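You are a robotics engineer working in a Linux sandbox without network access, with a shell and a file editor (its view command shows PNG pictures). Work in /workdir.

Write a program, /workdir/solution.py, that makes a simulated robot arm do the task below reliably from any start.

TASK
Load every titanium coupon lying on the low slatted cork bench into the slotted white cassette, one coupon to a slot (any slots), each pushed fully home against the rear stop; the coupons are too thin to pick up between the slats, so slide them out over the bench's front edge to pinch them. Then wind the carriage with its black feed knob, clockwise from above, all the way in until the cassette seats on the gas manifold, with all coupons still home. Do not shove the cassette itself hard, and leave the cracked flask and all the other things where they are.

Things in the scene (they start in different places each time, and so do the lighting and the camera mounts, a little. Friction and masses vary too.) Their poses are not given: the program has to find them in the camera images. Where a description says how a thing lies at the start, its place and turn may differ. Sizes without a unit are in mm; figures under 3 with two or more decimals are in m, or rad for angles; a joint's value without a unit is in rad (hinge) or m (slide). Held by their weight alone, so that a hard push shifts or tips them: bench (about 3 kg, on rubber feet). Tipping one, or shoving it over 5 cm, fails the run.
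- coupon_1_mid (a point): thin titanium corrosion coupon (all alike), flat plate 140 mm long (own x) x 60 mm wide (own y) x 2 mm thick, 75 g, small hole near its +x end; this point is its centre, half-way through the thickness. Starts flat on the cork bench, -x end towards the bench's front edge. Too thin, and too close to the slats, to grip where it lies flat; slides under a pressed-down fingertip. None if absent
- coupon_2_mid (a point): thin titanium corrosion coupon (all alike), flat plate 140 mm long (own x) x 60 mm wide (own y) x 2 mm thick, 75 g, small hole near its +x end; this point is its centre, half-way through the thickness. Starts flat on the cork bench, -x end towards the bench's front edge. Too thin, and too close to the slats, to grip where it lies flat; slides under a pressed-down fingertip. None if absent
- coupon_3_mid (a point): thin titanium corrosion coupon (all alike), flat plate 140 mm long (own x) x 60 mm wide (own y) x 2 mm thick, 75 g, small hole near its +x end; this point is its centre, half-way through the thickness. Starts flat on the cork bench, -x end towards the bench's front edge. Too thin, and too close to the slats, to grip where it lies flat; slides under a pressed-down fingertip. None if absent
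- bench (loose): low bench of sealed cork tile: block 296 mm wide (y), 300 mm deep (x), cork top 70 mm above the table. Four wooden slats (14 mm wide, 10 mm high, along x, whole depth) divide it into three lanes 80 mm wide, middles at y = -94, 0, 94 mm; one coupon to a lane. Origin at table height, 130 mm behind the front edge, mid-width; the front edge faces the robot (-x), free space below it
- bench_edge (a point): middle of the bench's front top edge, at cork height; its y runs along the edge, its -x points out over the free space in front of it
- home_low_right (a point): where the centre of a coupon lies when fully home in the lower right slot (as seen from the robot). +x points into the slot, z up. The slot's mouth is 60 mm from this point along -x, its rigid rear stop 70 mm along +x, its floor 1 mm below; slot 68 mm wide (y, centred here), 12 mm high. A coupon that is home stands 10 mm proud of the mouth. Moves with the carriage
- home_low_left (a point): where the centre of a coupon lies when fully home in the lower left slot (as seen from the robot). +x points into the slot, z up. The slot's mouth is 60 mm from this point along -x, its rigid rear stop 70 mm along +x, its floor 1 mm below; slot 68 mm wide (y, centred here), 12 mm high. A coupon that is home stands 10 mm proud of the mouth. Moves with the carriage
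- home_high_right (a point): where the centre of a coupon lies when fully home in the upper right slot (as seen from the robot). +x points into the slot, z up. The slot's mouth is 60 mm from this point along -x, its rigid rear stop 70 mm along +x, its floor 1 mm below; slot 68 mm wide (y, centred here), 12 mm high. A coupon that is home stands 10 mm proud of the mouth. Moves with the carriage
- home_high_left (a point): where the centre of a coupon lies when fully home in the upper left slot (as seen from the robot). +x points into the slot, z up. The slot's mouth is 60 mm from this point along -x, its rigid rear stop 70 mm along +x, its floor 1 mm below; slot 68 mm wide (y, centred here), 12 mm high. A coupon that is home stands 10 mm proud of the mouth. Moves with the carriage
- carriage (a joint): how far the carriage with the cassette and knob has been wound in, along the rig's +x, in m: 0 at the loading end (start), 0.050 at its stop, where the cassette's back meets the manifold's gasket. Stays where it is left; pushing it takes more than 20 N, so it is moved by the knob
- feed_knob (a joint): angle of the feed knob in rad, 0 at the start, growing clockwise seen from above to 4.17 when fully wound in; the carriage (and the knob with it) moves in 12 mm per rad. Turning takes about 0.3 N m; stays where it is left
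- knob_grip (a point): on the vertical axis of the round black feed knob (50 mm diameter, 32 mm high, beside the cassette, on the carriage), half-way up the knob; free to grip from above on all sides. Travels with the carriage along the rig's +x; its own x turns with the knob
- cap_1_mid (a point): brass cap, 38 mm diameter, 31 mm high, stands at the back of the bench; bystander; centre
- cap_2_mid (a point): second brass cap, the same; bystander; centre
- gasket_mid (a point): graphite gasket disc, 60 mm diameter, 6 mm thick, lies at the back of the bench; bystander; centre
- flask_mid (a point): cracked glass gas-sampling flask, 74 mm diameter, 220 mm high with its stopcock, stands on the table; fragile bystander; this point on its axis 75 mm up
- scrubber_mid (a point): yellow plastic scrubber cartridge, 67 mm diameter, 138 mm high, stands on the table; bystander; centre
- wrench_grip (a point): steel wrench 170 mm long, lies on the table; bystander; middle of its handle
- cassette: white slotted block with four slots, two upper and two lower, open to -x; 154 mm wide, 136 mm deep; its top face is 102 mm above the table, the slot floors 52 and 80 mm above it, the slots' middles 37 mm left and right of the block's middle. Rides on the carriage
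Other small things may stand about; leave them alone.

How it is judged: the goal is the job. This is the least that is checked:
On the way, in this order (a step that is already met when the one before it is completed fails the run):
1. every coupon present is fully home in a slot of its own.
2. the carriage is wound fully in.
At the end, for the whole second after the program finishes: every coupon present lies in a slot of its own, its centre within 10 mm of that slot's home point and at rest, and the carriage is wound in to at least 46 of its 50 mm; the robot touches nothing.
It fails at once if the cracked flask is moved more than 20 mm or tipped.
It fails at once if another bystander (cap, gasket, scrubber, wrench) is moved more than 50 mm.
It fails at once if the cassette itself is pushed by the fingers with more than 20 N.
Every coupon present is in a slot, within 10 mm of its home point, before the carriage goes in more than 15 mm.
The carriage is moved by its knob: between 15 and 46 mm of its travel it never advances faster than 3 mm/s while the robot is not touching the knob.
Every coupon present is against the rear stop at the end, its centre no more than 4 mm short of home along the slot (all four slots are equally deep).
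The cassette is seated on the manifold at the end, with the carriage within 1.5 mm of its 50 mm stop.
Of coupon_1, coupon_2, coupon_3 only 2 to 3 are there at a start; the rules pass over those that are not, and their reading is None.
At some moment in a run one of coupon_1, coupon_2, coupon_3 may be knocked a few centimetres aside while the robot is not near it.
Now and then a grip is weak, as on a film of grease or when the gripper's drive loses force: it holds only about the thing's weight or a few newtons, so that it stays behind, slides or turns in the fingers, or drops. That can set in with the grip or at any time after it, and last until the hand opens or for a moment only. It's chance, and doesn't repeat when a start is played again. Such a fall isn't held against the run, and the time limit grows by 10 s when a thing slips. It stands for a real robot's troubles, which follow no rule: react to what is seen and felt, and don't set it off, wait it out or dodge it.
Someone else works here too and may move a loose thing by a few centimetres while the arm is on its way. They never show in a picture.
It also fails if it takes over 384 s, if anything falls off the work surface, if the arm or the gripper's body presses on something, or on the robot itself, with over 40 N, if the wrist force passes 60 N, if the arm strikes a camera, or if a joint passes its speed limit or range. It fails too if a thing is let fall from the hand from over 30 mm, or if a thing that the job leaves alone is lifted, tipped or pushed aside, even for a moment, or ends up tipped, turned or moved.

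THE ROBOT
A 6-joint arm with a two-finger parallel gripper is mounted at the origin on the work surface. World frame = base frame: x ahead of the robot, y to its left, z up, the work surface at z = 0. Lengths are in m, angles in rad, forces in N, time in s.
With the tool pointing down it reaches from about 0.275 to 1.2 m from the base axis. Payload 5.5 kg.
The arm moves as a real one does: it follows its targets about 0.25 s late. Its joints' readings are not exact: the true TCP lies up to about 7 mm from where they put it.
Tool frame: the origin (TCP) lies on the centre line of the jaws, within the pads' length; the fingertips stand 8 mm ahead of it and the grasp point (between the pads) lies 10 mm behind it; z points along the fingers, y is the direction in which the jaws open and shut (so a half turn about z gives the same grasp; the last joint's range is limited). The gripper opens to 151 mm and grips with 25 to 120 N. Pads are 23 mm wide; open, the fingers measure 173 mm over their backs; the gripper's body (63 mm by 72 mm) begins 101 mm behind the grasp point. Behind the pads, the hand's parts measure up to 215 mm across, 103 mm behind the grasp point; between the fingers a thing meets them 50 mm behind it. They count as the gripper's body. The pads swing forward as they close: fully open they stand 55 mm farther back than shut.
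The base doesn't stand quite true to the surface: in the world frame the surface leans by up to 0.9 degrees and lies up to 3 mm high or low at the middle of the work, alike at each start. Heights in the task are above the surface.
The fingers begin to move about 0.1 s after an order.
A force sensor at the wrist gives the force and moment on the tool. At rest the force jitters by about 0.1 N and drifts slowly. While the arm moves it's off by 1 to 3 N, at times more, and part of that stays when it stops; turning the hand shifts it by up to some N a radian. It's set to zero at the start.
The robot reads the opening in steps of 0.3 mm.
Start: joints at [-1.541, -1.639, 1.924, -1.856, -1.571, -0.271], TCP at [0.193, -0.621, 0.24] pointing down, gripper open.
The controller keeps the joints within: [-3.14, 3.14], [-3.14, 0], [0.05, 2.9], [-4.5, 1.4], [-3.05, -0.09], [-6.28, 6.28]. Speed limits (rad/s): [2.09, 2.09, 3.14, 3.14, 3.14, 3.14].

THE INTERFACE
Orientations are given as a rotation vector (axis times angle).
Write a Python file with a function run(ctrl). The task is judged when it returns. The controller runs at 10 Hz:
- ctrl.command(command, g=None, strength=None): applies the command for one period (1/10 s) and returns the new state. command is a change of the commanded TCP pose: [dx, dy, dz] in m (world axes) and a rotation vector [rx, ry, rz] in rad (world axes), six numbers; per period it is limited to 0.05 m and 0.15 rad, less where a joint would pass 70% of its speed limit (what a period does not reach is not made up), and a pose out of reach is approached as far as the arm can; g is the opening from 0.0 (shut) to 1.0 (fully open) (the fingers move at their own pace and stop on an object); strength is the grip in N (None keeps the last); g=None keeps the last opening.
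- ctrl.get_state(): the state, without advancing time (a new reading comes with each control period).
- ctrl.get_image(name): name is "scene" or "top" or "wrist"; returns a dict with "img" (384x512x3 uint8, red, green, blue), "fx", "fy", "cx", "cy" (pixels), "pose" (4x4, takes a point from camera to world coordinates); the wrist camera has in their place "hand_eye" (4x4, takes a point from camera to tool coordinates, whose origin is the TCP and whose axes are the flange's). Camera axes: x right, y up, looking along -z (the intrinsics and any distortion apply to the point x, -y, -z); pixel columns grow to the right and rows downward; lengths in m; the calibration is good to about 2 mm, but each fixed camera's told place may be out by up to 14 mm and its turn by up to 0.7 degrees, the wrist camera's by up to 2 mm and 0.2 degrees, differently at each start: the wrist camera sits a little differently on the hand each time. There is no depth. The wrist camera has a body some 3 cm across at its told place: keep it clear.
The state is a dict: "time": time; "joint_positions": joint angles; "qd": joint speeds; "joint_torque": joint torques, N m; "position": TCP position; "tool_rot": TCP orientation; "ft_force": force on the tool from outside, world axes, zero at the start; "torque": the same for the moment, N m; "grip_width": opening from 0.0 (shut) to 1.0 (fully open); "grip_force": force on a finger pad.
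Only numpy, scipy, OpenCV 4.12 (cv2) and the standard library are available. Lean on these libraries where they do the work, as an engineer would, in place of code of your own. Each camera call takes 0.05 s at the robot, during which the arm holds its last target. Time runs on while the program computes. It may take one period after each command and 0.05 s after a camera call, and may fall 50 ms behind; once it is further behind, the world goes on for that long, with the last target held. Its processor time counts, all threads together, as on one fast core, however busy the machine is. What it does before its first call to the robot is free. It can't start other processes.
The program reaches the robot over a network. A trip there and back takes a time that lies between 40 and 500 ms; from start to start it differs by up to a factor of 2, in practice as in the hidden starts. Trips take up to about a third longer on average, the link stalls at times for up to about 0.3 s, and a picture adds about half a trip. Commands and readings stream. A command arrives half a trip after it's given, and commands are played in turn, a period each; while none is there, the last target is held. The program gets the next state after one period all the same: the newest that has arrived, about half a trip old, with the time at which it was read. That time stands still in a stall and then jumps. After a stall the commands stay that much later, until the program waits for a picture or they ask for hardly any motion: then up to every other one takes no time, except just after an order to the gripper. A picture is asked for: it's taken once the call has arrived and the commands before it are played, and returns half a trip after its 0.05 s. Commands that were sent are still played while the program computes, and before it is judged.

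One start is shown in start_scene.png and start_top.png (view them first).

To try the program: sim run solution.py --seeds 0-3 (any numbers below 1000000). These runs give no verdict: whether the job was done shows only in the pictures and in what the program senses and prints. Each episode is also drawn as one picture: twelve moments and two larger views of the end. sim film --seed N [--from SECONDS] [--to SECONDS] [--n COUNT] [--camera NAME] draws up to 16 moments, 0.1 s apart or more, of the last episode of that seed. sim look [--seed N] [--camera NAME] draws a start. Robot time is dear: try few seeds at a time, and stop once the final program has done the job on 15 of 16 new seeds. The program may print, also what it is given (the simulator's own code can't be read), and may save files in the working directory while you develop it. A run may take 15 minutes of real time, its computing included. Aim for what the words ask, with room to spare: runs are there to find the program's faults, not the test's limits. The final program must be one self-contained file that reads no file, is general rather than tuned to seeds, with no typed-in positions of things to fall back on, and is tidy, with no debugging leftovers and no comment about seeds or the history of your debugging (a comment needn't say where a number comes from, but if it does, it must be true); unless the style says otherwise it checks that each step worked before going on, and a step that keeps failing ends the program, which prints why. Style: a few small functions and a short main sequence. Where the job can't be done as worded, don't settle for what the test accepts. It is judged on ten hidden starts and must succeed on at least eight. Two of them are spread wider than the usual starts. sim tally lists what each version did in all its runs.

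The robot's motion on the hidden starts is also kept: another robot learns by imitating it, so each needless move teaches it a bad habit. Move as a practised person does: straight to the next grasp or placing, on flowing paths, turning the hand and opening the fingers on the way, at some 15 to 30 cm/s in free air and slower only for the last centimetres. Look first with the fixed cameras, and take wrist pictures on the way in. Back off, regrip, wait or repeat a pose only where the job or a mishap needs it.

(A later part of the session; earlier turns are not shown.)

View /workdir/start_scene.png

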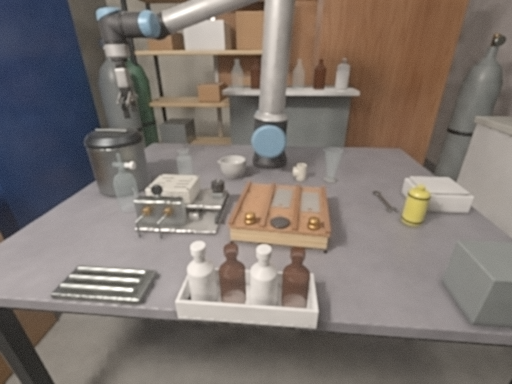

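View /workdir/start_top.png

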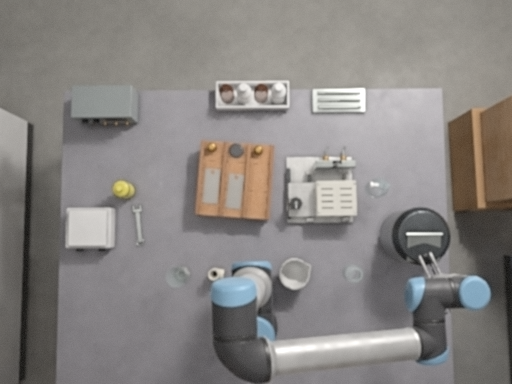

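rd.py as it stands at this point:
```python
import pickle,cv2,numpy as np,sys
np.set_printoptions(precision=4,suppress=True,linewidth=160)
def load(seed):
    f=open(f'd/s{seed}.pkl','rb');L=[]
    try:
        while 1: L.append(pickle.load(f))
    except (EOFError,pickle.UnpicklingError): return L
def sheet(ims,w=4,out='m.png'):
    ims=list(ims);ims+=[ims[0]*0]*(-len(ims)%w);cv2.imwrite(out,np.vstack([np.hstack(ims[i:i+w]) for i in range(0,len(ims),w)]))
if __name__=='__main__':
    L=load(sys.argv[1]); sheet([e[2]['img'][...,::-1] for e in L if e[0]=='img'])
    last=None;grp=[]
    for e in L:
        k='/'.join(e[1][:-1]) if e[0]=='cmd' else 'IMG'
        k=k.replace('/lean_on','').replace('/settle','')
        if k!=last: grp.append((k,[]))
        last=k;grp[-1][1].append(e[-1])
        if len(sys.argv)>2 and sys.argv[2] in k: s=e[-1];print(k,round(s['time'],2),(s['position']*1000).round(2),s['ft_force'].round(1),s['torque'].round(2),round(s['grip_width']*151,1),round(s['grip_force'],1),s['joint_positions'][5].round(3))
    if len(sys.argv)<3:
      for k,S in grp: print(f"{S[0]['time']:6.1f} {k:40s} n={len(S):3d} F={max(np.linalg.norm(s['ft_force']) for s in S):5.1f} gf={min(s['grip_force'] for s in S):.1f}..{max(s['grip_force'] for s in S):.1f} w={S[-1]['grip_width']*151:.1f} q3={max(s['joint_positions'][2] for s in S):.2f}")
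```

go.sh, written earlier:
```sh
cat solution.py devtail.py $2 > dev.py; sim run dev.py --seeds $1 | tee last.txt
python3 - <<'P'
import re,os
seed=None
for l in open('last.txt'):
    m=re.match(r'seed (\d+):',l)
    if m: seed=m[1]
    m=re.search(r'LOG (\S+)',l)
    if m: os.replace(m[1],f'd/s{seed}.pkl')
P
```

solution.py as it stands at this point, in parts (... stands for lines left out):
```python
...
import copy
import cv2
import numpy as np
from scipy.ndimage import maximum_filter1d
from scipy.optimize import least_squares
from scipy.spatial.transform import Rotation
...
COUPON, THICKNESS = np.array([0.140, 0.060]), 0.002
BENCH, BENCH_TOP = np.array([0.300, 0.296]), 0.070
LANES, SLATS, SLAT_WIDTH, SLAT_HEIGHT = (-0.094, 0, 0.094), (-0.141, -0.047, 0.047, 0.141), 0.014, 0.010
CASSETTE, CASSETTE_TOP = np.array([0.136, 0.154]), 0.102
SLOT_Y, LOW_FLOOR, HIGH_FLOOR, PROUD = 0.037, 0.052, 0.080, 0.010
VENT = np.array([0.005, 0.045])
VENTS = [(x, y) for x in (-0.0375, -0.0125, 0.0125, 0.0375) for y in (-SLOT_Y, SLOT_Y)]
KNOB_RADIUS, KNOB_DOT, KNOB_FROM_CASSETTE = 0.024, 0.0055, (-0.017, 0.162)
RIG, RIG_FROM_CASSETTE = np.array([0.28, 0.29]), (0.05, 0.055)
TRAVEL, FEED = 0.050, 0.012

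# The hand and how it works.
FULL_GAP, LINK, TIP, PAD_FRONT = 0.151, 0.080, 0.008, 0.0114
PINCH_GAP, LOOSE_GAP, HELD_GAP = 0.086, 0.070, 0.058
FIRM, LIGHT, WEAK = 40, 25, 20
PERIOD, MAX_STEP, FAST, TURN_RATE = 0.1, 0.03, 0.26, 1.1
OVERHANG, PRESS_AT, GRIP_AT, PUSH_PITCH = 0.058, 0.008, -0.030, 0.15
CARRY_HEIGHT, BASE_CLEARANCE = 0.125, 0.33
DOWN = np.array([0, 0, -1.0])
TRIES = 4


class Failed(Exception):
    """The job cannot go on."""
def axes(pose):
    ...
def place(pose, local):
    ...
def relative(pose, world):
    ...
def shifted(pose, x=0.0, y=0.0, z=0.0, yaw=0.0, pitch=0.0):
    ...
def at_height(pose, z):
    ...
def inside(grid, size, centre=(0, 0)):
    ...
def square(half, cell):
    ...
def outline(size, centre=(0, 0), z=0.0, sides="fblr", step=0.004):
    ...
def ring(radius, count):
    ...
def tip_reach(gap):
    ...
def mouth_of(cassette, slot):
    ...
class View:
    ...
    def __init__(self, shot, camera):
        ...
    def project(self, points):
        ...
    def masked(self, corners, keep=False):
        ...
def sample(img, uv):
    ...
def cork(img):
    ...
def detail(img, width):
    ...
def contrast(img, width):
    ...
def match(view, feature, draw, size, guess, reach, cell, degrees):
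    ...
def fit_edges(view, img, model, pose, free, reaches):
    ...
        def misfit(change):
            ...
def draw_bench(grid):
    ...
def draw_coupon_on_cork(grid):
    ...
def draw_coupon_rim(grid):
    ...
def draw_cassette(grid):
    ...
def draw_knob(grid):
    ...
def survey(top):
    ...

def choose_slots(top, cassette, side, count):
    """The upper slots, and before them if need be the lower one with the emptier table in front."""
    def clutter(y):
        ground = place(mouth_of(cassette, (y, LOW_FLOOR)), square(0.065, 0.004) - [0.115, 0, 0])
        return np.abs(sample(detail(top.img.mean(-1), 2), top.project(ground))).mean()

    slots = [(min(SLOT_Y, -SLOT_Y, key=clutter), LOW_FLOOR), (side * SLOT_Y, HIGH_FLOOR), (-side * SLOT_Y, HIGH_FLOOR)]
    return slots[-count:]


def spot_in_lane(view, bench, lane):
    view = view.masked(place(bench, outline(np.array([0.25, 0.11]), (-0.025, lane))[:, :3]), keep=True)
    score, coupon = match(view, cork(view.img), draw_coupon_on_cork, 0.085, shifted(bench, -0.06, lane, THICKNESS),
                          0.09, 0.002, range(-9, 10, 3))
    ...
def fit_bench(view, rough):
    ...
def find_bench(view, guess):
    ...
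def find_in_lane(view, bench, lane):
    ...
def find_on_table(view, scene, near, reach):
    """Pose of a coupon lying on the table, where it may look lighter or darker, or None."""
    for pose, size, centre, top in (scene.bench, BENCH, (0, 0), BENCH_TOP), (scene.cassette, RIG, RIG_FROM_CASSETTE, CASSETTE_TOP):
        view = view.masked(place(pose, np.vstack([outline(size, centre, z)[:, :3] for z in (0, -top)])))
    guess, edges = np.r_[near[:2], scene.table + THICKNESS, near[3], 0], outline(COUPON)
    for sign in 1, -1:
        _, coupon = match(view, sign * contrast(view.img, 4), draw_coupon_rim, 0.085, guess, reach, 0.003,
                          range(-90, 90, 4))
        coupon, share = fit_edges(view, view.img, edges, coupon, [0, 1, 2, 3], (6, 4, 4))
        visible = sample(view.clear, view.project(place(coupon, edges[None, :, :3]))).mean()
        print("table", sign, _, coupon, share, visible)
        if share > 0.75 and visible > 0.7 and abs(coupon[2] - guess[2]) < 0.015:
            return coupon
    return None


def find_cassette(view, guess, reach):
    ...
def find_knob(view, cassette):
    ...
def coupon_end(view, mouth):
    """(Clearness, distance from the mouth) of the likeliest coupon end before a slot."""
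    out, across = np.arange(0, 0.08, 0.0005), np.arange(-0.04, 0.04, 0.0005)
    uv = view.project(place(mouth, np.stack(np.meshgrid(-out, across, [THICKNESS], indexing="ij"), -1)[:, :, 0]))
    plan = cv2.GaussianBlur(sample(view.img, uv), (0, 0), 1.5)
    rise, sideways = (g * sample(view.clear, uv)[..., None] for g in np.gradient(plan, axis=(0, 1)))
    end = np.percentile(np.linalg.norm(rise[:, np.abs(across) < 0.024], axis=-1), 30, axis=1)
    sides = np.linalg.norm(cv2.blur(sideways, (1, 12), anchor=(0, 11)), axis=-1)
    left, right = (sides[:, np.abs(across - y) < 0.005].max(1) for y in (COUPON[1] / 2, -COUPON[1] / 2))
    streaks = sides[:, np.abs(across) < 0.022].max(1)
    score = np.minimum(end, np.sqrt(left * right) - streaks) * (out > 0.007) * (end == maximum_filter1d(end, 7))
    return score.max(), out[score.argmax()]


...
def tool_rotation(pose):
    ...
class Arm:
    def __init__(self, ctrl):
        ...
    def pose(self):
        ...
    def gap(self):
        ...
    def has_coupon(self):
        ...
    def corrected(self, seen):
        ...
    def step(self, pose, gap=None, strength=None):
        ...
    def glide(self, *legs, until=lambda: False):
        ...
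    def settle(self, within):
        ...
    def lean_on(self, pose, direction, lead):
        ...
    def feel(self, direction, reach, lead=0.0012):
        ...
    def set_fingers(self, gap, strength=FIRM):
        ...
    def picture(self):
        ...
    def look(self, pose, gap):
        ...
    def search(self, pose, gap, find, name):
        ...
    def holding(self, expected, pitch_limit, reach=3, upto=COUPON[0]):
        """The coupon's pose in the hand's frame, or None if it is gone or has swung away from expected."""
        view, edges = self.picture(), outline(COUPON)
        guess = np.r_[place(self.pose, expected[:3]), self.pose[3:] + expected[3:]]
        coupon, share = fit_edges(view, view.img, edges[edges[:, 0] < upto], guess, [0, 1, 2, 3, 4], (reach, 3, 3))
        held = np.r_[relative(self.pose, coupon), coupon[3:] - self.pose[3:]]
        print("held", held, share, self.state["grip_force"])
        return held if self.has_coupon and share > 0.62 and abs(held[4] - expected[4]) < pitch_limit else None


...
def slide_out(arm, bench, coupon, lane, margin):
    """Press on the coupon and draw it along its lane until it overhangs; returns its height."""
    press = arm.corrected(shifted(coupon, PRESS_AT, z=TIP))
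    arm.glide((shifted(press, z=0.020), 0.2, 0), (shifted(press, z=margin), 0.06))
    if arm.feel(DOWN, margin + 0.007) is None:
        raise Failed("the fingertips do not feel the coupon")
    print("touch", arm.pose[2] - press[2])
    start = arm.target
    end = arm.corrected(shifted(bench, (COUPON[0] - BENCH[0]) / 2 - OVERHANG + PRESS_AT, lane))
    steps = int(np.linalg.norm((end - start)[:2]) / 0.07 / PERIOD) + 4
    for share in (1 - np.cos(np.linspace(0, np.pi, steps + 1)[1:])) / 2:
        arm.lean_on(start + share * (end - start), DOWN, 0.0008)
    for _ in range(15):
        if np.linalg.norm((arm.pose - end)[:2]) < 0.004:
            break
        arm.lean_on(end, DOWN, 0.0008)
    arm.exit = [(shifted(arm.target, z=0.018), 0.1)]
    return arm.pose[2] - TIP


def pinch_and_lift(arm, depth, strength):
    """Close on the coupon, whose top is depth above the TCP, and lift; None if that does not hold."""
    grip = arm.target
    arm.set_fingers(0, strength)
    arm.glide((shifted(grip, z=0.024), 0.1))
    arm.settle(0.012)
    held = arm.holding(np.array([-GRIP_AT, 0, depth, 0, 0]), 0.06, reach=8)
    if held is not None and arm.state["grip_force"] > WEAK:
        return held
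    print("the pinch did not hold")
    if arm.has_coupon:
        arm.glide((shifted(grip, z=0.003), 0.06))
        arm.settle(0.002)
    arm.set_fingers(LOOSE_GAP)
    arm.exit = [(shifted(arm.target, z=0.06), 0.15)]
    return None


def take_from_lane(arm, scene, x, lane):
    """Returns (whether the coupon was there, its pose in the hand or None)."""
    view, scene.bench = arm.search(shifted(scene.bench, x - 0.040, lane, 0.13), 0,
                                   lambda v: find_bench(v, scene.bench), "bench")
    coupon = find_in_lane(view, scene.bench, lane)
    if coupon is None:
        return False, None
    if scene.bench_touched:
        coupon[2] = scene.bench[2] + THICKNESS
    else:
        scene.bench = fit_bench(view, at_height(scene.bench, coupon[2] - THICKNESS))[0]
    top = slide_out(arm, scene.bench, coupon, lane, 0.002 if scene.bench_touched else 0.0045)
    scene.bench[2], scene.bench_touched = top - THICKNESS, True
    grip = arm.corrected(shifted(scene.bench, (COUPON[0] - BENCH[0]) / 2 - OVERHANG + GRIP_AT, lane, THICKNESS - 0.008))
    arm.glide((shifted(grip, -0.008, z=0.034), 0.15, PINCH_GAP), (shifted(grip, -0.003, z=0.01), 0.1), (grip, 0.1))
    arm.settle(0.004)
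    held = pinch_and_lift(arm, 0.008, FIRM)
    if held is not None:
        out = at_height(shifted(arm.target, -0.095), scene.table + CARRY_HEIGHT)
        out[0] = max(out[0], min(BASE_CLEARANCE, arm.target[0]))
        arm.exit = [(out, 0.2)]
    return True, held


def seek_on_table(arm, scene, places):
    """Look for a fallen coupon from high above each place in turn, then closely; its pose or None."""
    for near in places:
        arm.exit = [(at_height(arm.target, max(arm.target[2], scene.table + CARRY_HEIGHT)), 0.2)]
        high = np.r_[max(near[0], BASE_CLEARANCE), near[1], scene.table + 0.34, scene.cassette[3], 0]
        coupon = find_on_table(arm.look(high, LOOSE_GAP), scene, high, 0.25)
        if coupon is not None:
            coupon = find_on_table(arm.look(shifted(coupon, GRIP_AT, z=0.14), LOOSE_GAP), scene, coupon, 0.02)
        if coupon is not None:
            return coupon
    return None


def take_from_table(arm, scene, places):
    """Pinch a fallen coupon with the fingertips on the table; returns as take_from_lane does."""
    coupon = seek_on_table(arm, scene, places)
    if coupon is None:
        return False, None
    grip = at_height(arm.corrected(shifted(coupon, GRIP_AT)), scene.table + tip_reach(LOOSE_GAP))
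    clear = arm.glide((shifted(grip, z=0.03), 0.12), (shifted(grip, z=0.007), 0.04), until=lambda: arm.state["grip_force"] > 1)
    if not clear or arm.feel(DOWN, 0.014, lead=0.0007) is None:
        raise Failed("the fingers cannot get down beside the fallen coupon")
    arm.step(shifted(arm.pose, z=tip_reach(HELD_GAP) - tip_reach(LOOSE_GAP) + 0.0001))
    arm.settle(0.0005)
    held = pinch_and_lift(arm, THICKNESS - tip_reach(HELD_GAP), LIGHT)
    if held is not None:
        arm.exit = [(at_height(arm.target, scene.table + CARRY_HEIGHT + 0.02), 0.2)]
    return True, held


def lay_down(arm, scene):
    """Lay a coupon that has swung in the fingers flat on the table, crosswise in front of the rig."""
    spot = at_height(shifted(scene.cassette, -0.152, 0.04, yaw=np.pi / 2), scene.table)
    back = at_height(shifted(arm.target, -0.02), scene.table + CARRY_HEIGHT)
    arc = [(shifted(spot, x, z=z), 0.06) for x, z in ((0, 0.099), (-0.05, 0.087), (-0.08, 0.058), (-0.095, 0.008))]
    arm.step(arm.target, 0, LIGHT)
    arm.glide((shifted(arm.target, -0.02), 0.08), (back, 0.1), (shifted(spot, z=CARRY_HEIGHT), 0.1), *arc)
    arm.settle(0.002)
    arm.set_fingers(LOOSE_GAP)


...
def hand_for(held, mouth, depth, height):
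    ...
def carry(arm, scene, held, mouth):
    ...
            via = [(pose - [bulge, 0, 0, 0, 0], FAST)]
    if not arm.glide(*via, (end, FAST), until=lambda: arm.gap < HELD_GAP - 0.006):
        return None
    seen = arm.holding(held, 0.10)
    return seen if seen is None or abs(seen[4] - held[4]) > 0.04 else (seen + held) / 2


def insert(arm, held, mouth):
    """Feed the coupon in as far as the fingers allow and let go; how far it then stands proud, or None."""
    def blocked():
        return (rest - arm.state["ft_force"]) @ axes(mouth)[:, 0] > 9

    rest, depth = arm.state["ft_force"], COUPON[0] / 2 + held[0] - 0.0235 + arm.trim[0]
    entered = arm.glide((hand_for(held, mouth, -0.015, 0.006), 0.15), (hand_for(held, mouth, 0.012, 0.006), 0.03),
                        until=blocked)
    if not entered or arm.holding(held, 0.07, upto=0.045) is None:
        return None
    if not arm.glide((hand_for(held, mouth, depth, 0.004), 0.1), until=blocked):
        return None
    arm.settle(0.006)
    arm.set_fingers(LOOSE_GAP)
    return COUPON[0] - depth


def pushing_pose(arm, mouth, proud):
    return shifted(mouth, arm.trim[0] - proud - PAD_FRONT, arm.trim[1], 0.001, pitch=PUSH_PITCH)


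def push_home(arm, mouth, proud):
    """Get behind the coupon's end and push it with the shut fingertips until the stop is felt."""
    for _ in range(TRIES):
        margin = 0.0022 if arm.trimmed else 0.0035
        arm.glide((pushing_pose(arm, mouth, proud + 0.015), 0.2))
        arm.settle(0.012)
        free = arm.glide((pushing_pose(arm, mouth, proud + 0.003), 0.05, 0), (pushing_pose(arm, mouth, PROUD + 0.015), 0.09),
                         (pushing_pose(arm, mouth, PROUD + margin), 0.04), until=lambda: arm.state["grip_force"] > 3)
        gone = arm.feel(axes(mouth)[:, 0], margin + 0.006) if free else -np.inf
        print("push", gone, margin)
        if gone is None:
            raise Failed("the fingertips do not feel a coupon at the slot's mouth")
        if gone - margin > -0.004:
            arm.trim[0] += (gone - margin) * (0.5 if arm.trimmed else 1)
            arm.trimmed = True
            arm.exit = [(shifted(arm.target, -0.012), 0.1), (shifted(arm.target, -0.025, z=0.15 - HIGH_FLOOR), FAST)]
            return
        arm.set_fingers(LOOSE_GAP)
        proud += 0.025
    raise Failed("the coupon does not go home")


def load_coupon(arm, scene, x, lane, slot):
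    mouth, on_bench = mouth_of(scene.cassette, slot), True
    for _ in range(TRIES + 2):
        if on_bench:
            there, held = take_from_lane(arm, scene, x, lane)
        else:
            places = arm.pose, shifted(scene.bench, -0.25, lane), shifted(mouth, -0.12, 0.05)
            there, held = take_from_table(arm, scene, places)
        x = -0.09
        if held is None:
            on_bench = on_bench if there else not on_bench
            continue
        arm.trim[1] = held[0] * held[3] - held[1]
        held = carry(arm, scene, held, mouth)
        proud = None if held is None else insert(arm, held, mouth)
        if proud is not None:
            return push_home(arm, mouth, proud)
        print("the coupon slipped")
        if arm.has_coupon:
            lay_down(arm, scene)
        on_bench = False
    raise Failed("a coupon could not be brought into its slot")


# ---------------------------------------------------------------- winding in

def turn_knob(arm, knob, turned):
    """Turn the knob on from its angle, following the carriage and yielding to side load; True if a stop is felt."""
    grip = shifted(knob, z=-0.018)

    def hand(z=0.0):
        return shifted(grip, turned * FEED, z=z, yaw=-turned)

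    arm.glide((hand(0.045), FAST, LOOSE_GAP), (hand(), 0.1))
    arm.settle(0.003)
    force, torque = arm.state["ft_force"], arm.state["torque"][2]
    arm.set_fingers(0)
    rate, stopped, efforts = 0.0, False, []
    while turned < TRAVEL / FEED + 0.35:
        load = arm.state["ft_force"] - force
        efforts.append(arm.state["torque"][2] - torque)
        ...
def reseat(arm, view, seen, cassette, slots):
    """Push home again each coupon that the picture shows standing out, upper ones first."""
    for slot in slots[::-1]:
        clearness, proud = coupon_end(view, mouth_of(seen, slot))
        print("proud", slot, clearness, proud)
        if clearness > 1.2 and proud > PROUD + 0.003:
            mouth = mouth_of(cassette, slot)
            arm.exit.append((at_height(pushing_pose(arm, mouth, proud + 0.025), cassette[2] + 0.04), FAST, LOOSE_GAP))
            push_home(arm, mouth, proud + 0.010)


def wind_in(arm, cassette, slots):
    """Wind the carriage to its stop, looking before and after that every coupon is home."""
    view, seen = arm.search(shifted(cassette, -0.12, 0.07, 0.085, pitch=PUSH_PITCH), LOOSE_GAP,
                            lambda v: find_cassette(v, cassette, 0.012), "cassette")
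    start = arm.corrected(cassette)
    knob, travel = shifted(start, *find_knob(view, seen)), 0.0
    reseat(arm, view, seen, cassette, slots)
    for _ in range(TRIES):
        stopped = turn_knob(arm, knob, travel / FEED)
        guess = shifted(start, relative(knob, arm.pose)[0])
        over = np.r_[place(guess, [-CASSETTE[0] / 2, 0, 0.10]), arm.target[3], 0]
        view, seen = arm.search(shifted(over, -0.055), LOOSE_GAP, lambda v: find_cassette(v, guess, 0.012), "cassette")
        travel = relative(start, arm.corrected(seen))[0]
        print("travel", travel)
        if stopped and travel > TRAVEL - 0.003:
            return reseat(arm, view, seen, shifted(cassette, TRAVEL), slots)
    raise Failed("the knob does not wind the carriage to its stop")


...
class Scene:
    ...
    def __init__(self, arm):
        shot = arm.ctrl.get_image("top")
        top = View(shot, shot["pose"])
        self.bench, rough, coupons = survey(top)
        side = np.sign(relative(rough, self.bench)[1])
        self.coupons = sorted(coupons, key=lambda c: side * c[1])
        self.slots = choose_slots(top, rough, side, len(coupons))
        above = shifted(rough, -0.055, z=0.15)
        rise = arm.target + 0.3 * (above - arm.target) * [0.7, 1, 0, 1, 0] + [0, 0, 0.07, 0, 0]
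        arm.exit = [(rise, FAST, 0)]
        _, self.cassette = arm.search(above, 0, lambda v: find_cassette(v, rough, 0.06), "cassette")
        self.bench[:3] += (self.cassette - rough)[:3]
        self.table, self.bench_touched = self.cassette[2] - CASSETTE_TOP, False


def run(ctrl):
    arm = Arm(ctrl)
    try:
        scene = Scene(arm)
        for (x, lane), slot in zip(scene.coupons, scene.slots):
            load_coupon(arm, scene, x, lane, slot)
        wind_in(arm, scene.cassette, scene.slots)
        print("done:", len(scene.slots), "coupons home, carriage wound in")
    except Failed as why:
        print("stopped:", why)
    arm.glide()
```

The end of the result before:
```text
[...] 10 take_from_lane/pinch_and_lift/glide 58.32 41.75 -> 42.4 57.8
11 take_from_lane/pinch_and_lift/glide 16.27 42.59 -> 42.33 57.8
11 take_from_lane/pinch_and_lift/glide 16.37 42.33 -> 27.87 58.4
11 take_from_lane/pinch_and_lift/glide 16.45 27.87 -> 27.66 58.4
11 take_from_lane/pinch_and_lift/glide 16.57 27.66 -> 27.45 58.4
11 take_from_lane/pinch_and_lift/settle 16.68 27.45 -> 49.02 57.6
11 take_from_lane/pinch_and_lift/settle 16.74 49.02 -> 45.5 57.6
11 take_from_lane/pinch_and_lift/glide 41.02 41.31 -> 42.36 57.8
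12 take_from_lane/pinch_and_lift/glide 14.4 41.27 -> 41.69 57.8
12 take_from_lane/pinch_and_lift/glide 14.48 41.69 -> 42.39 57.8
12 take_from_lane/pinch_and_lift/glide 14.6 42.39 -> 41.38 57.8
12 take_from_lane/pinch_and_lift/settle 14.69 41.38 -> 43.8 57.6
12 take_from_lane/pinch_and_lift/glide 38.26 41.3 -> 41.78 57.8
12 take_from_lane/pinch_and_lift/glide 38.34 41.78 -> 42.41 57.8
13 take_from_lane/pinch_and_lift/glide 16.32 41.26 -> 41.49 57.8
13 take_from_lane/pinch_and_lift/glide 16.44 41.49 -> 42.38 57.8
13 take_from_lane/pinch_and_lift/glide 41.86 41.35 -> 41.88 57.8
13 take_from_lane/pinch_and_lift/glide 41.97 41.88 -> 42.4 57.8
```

```bash
cd /workdir && python3 rd.py 6 pinch_and_lift | head -34; python3 - <<'E'
from rd import *
L=load(6); im=[e for e in L if e[0]=='img']
sheet([e[2]['img'][...,::-1] for e in im[3:7]],2)
E
```

View /workdir/m.png

```text
take_from_lane/pinch_and_lift/set_fingers 15.19 [522.01  23.81  70.61] [-0.2 -0.  -0. ] [-0.    0.   -0.01] 86.0 0.0 -0.179
take_from_lane/pinch_and_lift/set_fingers 15.28 [522.12  23.8   70.13] [-0.4  0.   0.1] [ 0.    0.01 -0.01] 86.0 0.0 -0.179
take_from_lane/pinch_and_lift/set_fingers 15.38 [522.16  23.79  69.88] [-0.3 -0.   0.4] [ 0. -0. -0.] 86.0 0.0 -0.179
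take_from_lane/pinch_and_lift/set_fingers 15.49 [522.23  23.76  69.77] [-0.2 -0.2  0. ] [ 0.01 -0.   -0.  ] 71.8 0.0 -0.179
take_from_lane/pinch_and_lift/set_fingers 15.59 [522.26  23.76  69.74] [-2.8  0.6  5.9] [ 0.25  0.87 -0.  ] 57.8 41.2 -0.179
take_from_lane/pinch_and_lift/glide 15.68 [522.37  23.76  69.86] [-2.3  0.6  4.8] [ 0.2   0.72 -0.  ] 57.8 41.3 -0.179
take_from_lane/pinch_and_lift/glide 15.78 [522.36  23.75  69.85] [-2.4  0.6  4.8] [ 0.21  0.74 -0.  ] 57.8 41.3 -0.179
take_from_lane/pinch_and_lift/glide 15.87 [522.36  23.75  69.86] [-2.1  0.3  4.4] [0.19 0.62 0.  ] 57.8 41.4 -0.179
take_from_lane/pinch_and_lift/glide 15.98 [522.18  23.8   70.68] [-0.2  0.  -1. ] [ 0.02  0.02 -0.01] 57.8 42.3 -0.179
take_from_lane/pinch_and_lift/glide 16.08 [522.07  23.81  73.55] [-0.8  0.1 -0.5] [ 0.01  0.03 -0.01] 57.8 42.4 -0.179
take_from_lane/pinch_and_lift 16.18 [522.12  23.8   78.23] [-1.  -0.6 -0.3] [ 0.01  0.03 -0.  ] 57.8 42.4 -0.179
take_from_lane/pinch_and_lift 16.25 [522.23  23.76  82.59] [-0.5 -0.5 -0.4] [ 0.02  0.02 -0.02] 57.8 42.4 -0.179
take_from_lane/pinch_and_lift/glide 16.71 [522.26  23.77  93.15] [-0.  -0.3 -0.7] [ 0.02 -0.    0.  ] 56.4 42.3 -0.179
take_from_lane/pinch_and_lift/glide 16.81 [522.18  23.78  93.36] [-0.3 -0.2 -0.9] [ 0.01  0.01 -0.  ] 56.4 42.3 -0.179
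take_from_lane/pinch_and_lift/glide 16.9 [522.2   23.79  93.22] [-0.2 -0.2 -0.4] [ 0.02  0.01 -0.  ] 56.4 42.3 -0.179
take_from_lane/pinch_and_lift/glide 16.98 [522.27  23.76  92.4 ] [-0.5 -0.2 -0.4] [ 0.03  0.01 -0.  ] 56.4 42.3 -0.179
take_from_lane/pinch_and_lift/glide 17.05 [522.3   23.75  90.96] [-0.8 -0.5  0.4] [0.06 0.03 0.  ] 56.4 42.8 -0.179
take_from_lane/pinch_and_lift/glide 17.19 [522.41  23.76  86.1 ] [-1.6  0.6  2.4] [0.21 0.09 0.02] 56.4 44.3 -0.179
take_from_lane/pinch_and_lift 17.3 [522.43  23.77  81.88] [-2.1  1.2  2.4] [0.25 0.08 0.02] 56.4 42.4 -0.179
take_from_lane/pinch_and_lift 17.41 [522.56  23.75  78.95] [-5.1  3.2 13.6] [ 0.56  1.62 -0.1 ] 56.2 44.1 -0.179
take_from_lane/pinch_and_lift 17.51 [522.66  23.62  76.76] [-5.4  1.6 12.4] [ 0.06  1.99 -0.16] 53.9 40.4 -0.179
take_from_lane/pinch_and_lift 17.6 [522.48  23.56  75.01] [-0.3 -0.4 -0.3] [-0.02 -0.1  -0.03] 38.3 0.0 -0.179
take_from_lane/pinch_and_lift 17.71 [521.84  23.76  73.38] [-6.7 -1.7 -0.6] [-0.61  2.24 -0.09] 10.3 3.3 -0.179
take_from_lane/pinch_and_lift/set_fingers 17.81 [522.1   23.81  72.98] [-1.1  0.1 -0.3] [ 0.07  0.16 -0.01] 1.1 29.1 -0.179
take_from_lane/pinch_and_lift/set_fingers 17.92 [522.14  23.81  72.78] [-1.2 -0.  -0.1] [ 0.06  0.23 -0.01] 1.1 29.1 -0.179
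take_from_lane/pinch_and_lift/set_fingers 18.01 [522.12  23.8   72.66] [-0.8 -0.1 -0.2] [-0.    0.04 -0.01] 3.6 0.0 -0.179
take_from_lane/pinch_and_lift/set_fingers 18.1 [522.23  23.77  72.7 ] [-0.5 -0.1  0. ] [ 0.02  0.   -0.03] 17.9 0.0 -0.179
take_from_lane/pinch_and_lift/set_fingers 18.21 [522.24  23.79  72.67] [-0.6  0.  -0. ] [ 0.03 -0.   -0.02] 35.2 0.0 -0.179
take_from_lane/pinch_and_lift/set_fingers 18.32 [522.23  23.79  72.65] [-0.9 -0.   0. ] [ 0.02  0.01 -0.02] 52.8 0.0 -0.179
take_from_lane/pinch_and_lift/set_fingers 18.42 [522.25  23.75  72.67] [-0.6 -0.   0.1] [-0.01 -0.01 -0.01] 68.4 0.0 -0.179
take_from_table/pinch_and_lift/set_fingers 34.37 [495.4  129.29   9.  ] [0.3 0.1 0.2] [ 0.03 -0.02 -0.01] 70.1 0.0 1.552
take_from_table/pinch_and_lift/set_fingers 34.48 [495.4  129.27   9.07] [0.3 0.3 0.2] [ 0.03 -0.01 -0.02] 70.1 0.0 1.552
take_from_table/pinch_and_lift/set_fingers 34.57 [495.4  129.29   9.11] [0.2 0.2 0.3] [ 0.04 -0.02 -0.01] 70.1 0.0 1.552
take_from_table/pinch_and_lift/set_fingers 34.67 [495.45 129.29   9.18] [-2.2  0.7 11. ] [ 0.06  1.04 -0.07] 58.4 24.5 1.552
Exception ignored on flushing sys.stdout:
BrokenPipeError: [Errno 32] Broken pipe
```

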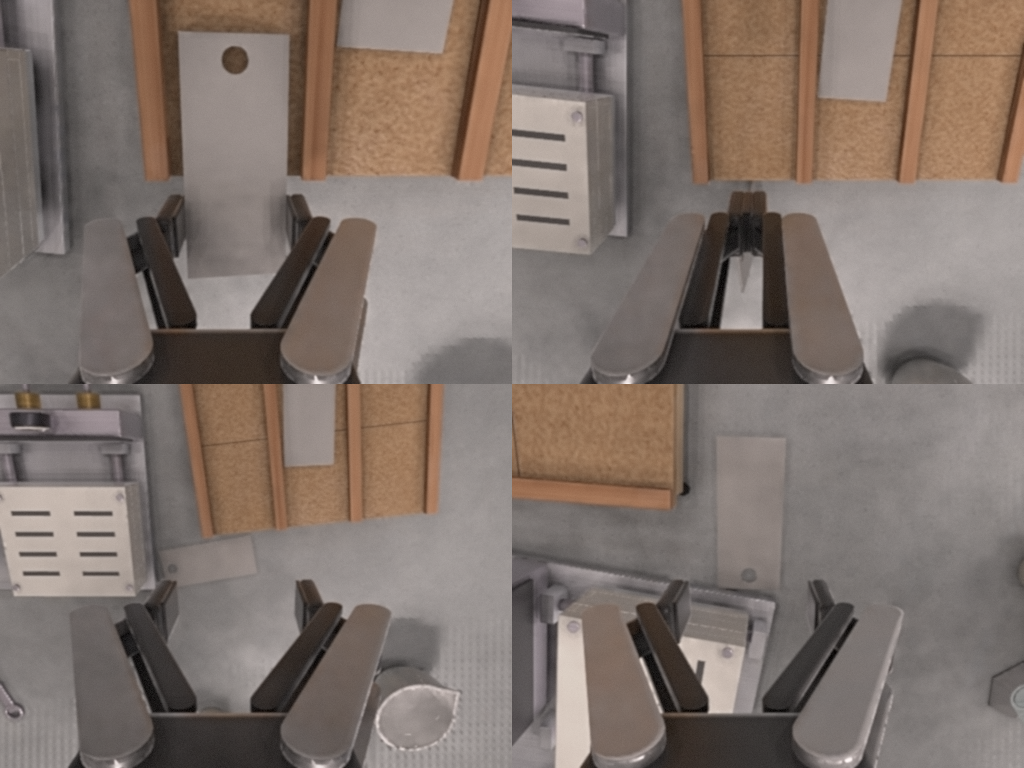

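```bash
cd /workdir && cp solution.py old_v14.py && python3 - <<'E'
import re
s=open('solution.py').read()
s=re.sub(r'\n *print\("(spot|bench|coupon|table|cassette|knob|held|touch|push|turned|proud|travel)", [^\n]*','',s)
def rep(a,b):
    global s
    assert s.count(a)==1,(s.count(a),a)
    s=s.replace(a,b)
rep('''    score = np.minimum(end, np.sqrt(left * right) - streaks) * (out > 0.007) * (end == maximum_filter1d(end, 7))
''','''    score = np.min([end, left - streaks, right - streaks], 0) * (out > 0.007) * (end == maximum_filter1d(end, 7))
''')
rep('clearness > 1.2','clearness > 0.9')
rep('''    for pose, size, centre, top in (scene.bench, BENCH, (0, 0), BENCH_TOP), (scene.cassette, RIG, RIG_FROM_CASSETTE, CASSETTE_TOP):
        view = view.masked(place(pose, np.vstack([outline(size, centre, z)[:, :3] for z in (0, -top)])))
''','''    for top, size, height in scene.blocks():
        view = view.masked(place(top, np.vstack([outline(size, z=z)[:, :3] for z in (0, -height)])))
''')
rep('''    slots = [(min(SLOT_Y, -SLOT_Y, key=clutter), LOW_FLOOR), (side * SLOT_Y, HIGH_FLOOR), (-side * SLOT_Y, HIGH_FLOOR)]
    return slots[-count:]
''','''    lower = min(SLOT_Y, -SLOT_Y, key=clutter)
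    return [(lower, LOW_FLOOR), (side * SLOT_Y, HIGH_FLOOR), (-side * SLOT_Y, HIGH_FLOOR)][-count:]
''')
rep('''        return held if self.has_coupon and share > 0.62 and abs(held[4] - expected[4]) < pitch_limit else None
''','''        square_on = self.has_coupon and self.gap > ROLLED_GAP
        return held if square_on and share > 0.62 and abs(held[4] - expected[4]) < pitch_limit else None
''')
rep('PINCH_GAP, LOOSE_GAP, HELD_GAP = 0.086, 0.070, 0.058','PINCH_GAP, LOOSE_GAP, HELD_GAP, ROLLED_GAP = 0.086, 0.070, 0.058, 0.0571')
rep('''        arm.glide((shifted(grip, z=0.003), 0.06))
        arm.settle(0.002)
''','''        arm.glide((shifted(grip, 0.020, z=0.021), 0.06))  # well back over the bench, fingertips above the slats
        arm.settle(0.003)
''')
rep('''    grip = arm.corrected(shifted(scene.bench, (COUPON[0] - BENCH[0]) / 2 - OVERHANG + GRIP_AT, lane, THICKNESS - 0.008))
''','''    grip = arm.corrected(shifted(scene.bench, DRAWN_OUT + GRIP_AT, lane, THICKNESS - PINCH_DEPTH))
''')
rep('held = pinch_and_lift(arm, 0.008, FIRM)','held = pinch_and_lift(arm, PINCH_DEPTH, FIRM)')
rep('(COUPON[0] - BENCH[0]) / 2 - OVERHANG + PRESS_AT','DRAWN_OUT + PRESS_AT')
rep('''OVERHANG, PRESS_AT, GRIP_AT, PUSH_PITCH = 0.058, 0.008, -0.030, 0.15
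''','''OVERHANG, PRESS_AT, GRIP_AT, PINCH_DEPTH, PUSH_PITCH = 0.058, 0.008, -0.030, 0.008, 0.15
DRAWN_OUT = (COUPON[0] - BENCH[0]) / 2 - OVERHANG
MAY_SAG, SCOOP = 0.051, 0.35
''')
rep('''def seek_on_table(arm, scene, places):
    """Look for a fallen coupon from high above each place in turn, then closely; its pose or None."""
    for near in places:
        arm.exit = [(at_height(arm.target, max(arm.target[2], scene.table + CARRY_HEIGHT)), 0.2)]
''','''def leave_upwards(arm, scene):
    arm.exit = [(at_height(arm.target, max(arm.target[2], scene.table + CARRY_HEIGHT)), 0.2)]


def roomier_end(scene, coupon):
    """The coupon's pose, turned end for end if that keeps the fingers better clear of bench and rig."""
    def room(pose):
        gaps = [np.abs(relative(top, shifted(pose, GRIP_AT))[:2]) - size / 2 for top, size, _ in scene.blocks()]
        return min(0.05, *np.linalg.norm(np.maximum(gaps, 0), axis=1))

    return max(coupon, shifted(coupon, yaw=-np.copysign(np.pi, coupon[3])), key=room)


def seek_on_table(arm, scene, places):
    """Look for a fallen coupon from high above each place in turn, then closely; its pose or None."""
    for near in places:
        leave_upwards(arm, scene)
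''')
rep('''        if coupon is not None:
            coupon = find_on_table(arm.look(shifted(coupon, GRIP_AT, z=0.14)''','''        if coupon is not None:
            coupon = roomier_end(scene, coupon)
            coupon = find_on_table(arm.look(shifted(coupon, GRIP_AT, z=0.14)''')
rep('''    clear = arm.glide((shifted(grip, z=0.03), 0.12), (shifted(grip, z=0.007), 0.04), until=lambda: arm.state["grip_force"] > 1)
''','''    clear = arm.glide((shifted(grip, z=0.03), 0.12), (shifted(grip, z=0.007), 0.04),
                      until=lambda: arm.state["grip_force"] > 1)
''')
rep('''    back = at_height(shifted(arm.target, -0.02), scene.table + CARRY_HEIGHT)
''','')
rep('''    arm.step(arm.target, 0, LIGHT)
    arm.glide((shifted(arm.target, -0.02), 0.08), (back, 0.1), (shifted(spot, z=CARRY_HEIGHT), 0.1), *arc)
''','''    arm.glide((at_height(arm.target, scene.table + CARRY_HEIGHT), 0.1), (shifted(spot, z=CARRY_HEIGHT), 0.1), *arc)
''')
a=s.index('def insert(arm'); b=s.index('# ---------------------------------------------------------------- winding in')
s=s[:a]+'''def insert(arm, held, mouth):
    """Feed the coupon in as far as the fingers allow and let go; how far it then stands proud, or None."""
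    def blocked():
        return (rest["ft_force"] - arm.state["ft_force"]) @ axes(mouth)[:, 0] > 9

    def off_aim():
        return blocked() or abs(arm.state["grip_force"] - rest["grip_force"]) > 2

    rest, depth = arm.state, COUPON[0] / 2 + held[0] - 0.0235 + arm.trim[0]
    before = hand_for(held, mouth, -0.015, 0.006)
    if (arm.glide((before, 0.15), (hand_for(held, mouth, 0.010, 0.006), 0.03), until=off_aim)
            and arm.holding(held, 0.07, upto=0.045) is not None and not blocked()
            and arm.glide((hand_for(held, mouth, depth, 0.004), 0.1), until=blocked)):
        arm.settle(0.006)
        arm.set_fingers(LOOSE_GAP)
        return COUPON[0] - depth
    arm.glide((at_height(shifted(before, -0.005), arm.target[2]), 0.08))
    return None


def pushing_pose(arm, mouth, proud):
    """The hand behind a coupon's end; lower where that may sag, so that the push lifts it rather than jams it."""
    dip = SCOOP * np.clip(proud - MAY_SAG, 0, 0.027)
    return shifted(mouth, arm.trim[0] - proud - PAD_FRONT, arm.trim[1], 0.001 - dip, pitch=PUSH_PITCH)


def push_home(arm, mouth, proud):
    """Get behind the coupon's end and push it with the shut fingertips to the stop; False if none is felt."""
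    def at(out):
        return pushing_pose(arm, mouth, out)

    for _ in range(TRIES):
        margin, near = 0.0022 if arm.trimmed else 0.0035, PROUD + 0.015
        arm.glide((at(proud + 0.015), 0.2))
        arm.settle(0.012)
        free = arm.glide((at(proud + 0.003), 0.05, 0), (at(np.clip(proud, near, MAY_SAG)), 0.08), (at(near), 0.09),
                         (at(PROUD + margin), 0.04), until=lambda: arm.state["grip_force"] > 3)
        gone = arm.feel(axes(mouth)[:, 0], margin + 0.006) if free else -np.inf
        if gone is None:
            arm.glide((at(near), 0.1))
            return False
        if gone - margin > -0.004:
            arm.trim[0] += (gone - margin) * (0.5 if arm.trimmed else 1)
            arm.trimmed = True
            arm.exit = [(shifted(arm.target, -0.012), 0.1), (shifted(arm.target, -0.025, z=0.07), FAST)]
            return True
        arm.set_fingers(LOOSE_GAP)
        proud += 0.025
    raise Failed("the coupon does not go home")


def load_coupon(arm, scene, x, lane, slot):
    """Bring the lane's coupon home in the slot, fetching it again from wherever a slip leaves it."""
    on_bench, lost_at = True, shifted(scene.bench, -0.2, lane)
    for _ in range(TRIES + 2):
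        mouth = mouth_of(shifted(scene.cassette, scene.travel), slot)
        if on_bench:
            there, held = take_from_lane(arm, scene, x, lane)
        else:
            places = lost_at, shifted(scene.bench, -0.25, lane), shifted(mouth, -0.12, 0.05)
            there, held = take_from_table(arm, scene, places)
        if held is None:
            x, on_bench, lost_at = -0.09, on_bench if there else not on_bench, arm.pose
            continue
        arm.trim[1] = held[0] * held[3] - held[1]
        held = carry(arm, scene, held, mouth)
        proud = None if held is None else insert(arm, held, mouth)
        if proud is not None and push_home(arm, mouth, proud):
            return
        print("the coupon slipped")
        if arm.has_coupon:
            lay_down(arm, scene)
        x, on_bench, lost_at = -0.09, False, arm.pose
        if held is not None:
            scene.follow_carriage(arm)
    raise Failed("a coupon could not be brought into its slot")


'''+s[b:]
rep('''            push_home(arm, mouth, proud + 0.010)
''','''            if not push_home(arm, mouth, proud + 0.010):
                raise Failed("the fingertips do not feel the coupon that stands out")
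''')
rep('''def wind_in(arm, cassette, slots):
    """Wind the carriage to its stop, looking before and after that every coupon is home."""
    view, seen = arm.search(shifted(cassette, -0.12, 0.07, 0.085, pitch=PUSH_PITCH), LOOSE_GAP,
                            lambda v: find_cassette(v, cassette, 0.012), "cassette")
    start = arm.corrected(cassette)
    knob, travel = shifted(start, *find_knob(view, seen)), 0.0
    reseat(arm, view, seen, cassette, slots)
''','''def wind_in(arm, scene):
    """Wind the carriage to its stop, looking before and after that every coupon is home."""
    cassette, travel = shifted(scene.cassette, scene.travel), scene.travel
    view, seen = arm.search(shifted(cassette, -0.12, 0.07, 0.085, pitch=PUSH_PITCH), LOOSE_GAP,
                            lambda v: find_cassette(v, cassette, 0.012), "cassette")
    start = arm.corrected(scene.cassette)
    knob = shifted(start, *find_knob(view, seen))
    reseat(arm, view, seen, cassette, scene.slots)
''')
rep('shifted(cassette, TRAVEL), slots)','shifted(scene.cassette, TRAVEL), scene.slots)')
rep('wind_in(arm, scene.cassette, scene.slots)','wind_in(arm, scene)')
rep('''        self.table, self.bench_touched = self.cassette[2] - CASSETTE_TOP, False
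''','''        self.table, self.bench_touched, self.travel = self.cassette[2] - CASSETTE_TOP, False, 0.0

    def blocks(self):
        """Top pose, size and height of the bench and of the rig."""
        return (self.bench, BENCH, BENCH_TOP), (shifted(self.cassette, *RIG_FROM_CASSETTE), RIG, CASSETTE_TOP)

    def follow_carriage(self, arm):
        """Look how far a mishap at the slot has shoved the carriage in."""
        leave_upwards(arm, self)
        _, seen = arm.search(shifted(self.cassette, *OVER_CASSETTE), LOOSE_GAP,
                             lambda v: find_cassette(v, self.cassette, 0.03), "cassette")
        self.travel = max(0.0, relative(self.cassette, seen)[0])
''')
rep('above = shifted(rough, -0.055, z=0.15)','above = shifted(rough, *OVER_CASSETTE)')
rep('CARRY_HEIGHT, BASE_CLEARANCE = 0.125, 0.33','CARRY_HEIGHT, BASE_CLEARANCE, OVER_CASSETTE = 0.125, 0.33, (-0.055, 0, 0.15)')
open('solution.py','w').write(s)
E
grep -n print solution.py; awk 'length>120' solution.py; python3 -m pyflakes solution.py 2>&1 | head
cat > dbg.py <<'E'
def _wrap(name):
    f=globals()[name]
    def g(*a,**k):
        r=f(*a,**k); print(name, r); return r
    globals()[name]=g
for _n in 'coupon_end find_on_table push_home insert turn_knob find_cassette'.split(): _wrap(_n)
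_h0=Arm.holding
def _hh(s,*a,**k):
    r=_h0(s,*a,**k); print('held',r,round(s.gap,4),round(s.state['grip_force'],1)); return r
Arm.holding=_hh
_f0=Arm.feel
def _ff(s,*a,**k):
    r=_f0(s,*a,**k); print('feel',r); return r
Arm.feel=_ff
E
cat dbg.py - > inj3.py <<'E'
# first pinch: rejected while held; first insert: aimed low (tip strike); third insert: released shallow (sag)
_c={'h':0,'i':0}
_h1=Arm.holding
def _h2(s,*a,**k):
    r=_h1(s,*a,**k); _c['h']+=1
    return None if _c['h']==1 else r
Arm.holding=_h2
_i0=insert
def insert(arm,held,mouth):
    _c['i']+=1
    if _c['i']==1: return _i0(arm,held,shifted(mouth,z=-.011))
    if _c['i']==3: return _i0(arm,held,shifted(mouth,-.011))+.011
    return _i0(arm,held,mouth)
E
bash go.sh 12 inj3.py
```

```text
482:    print("the pinch did not hold")
665:        print("the coupon slipped")
773:        print("done:", len(scene.slots), "coupons home, carriage wound in")
775:        print("stopped:", why)
seed 12: ran (104.13 s, 0.67 s of it while the program computed)
  peaks (forces smoothed over 0.04 s; joint_speed as a share of its limit): {'wrist_N': 26.16, 'joint_speed': 0.4}; upsets: ['coupon_1 knocked at 17.4 s']
  printed:
    LOG d/log_63a32ca7.pkl
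    find_cassette [ 0.5318 -0.2614  0.1077  0.0549  0.    ]
    feel 0.003466750114510586
    held [ 0.0317  0.      0.0093 -0.0082  0.0077] 0.0578 42.4
    the pinch did not hold
    feel 0.0020135627827809893
    held [ 0.0316  0.0002  0.0091 -0.002   0.0069] 0.0578 42.4
    held [ 0.0319  0.0002  0.0084  0.002  -0.0068] 0.0578 42.4
    insert None
    the coupon slipped
    find_cassette [ 0.5361 -0.2622  0.1081  0.0404  0.    ]
    find_on_table [ 0.3791 -0.292   0.006  -1.5216  0.    ]
    find_on_table [ 0.3812 -0.2921  0.0073 -1.5252  0.    ]
    feel 0.00675811511376208
    held [ 0.0303  0.0005 -0.0013  0.0043 -0.0075] 0.0581 26.6
    held [ 0.0301  0.0007 -0.001   0.0027 -0.016 ] 0.0581 26.6
    held [ 0.0286  0.0007 -0.0013  0.0012  0.0165] 0.0581 26.6
    insert 0.06329634412623467
    feel 0.002502918757743729
    push_home True
    feel 0.0028336963751016964
    held [ 0.0322  0.0001  0.0094 -0.0051  0.0154] 0.0578 42.4
    held [ 0.0325  0.0003  0.0087 -0.0055 -0.0028] 0.0578 42.4
    held [ 0.0322  0.0003  0.0087 -0.0043  0.0037] 0.0578 42.4
    insert 0.06217411869907723
    feel 0.002036394516912147
    push_home True
    find_cassette [ 0.5352 -0.2618  0.1076  0.0526  0.    ]
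    coupon_end (np.float32(-0.0), np.float64(0.0))
    coupon_end (np.float32(1.684459), np.float64(0.011))
    turn_knob True
    find_cassette [ 0.5818 -0.2608  0.107   0.052   0.    ]
    coupon_end (np.float32(-0.0), np.float64(0.0))
    coupon_end (np.float32(1.425031), np.float64(0.0095))
    done: 2 coupons home, carriage wound in
seed 12 drawn, picture: /workdir/pics/film_29_12.png
1 run
```

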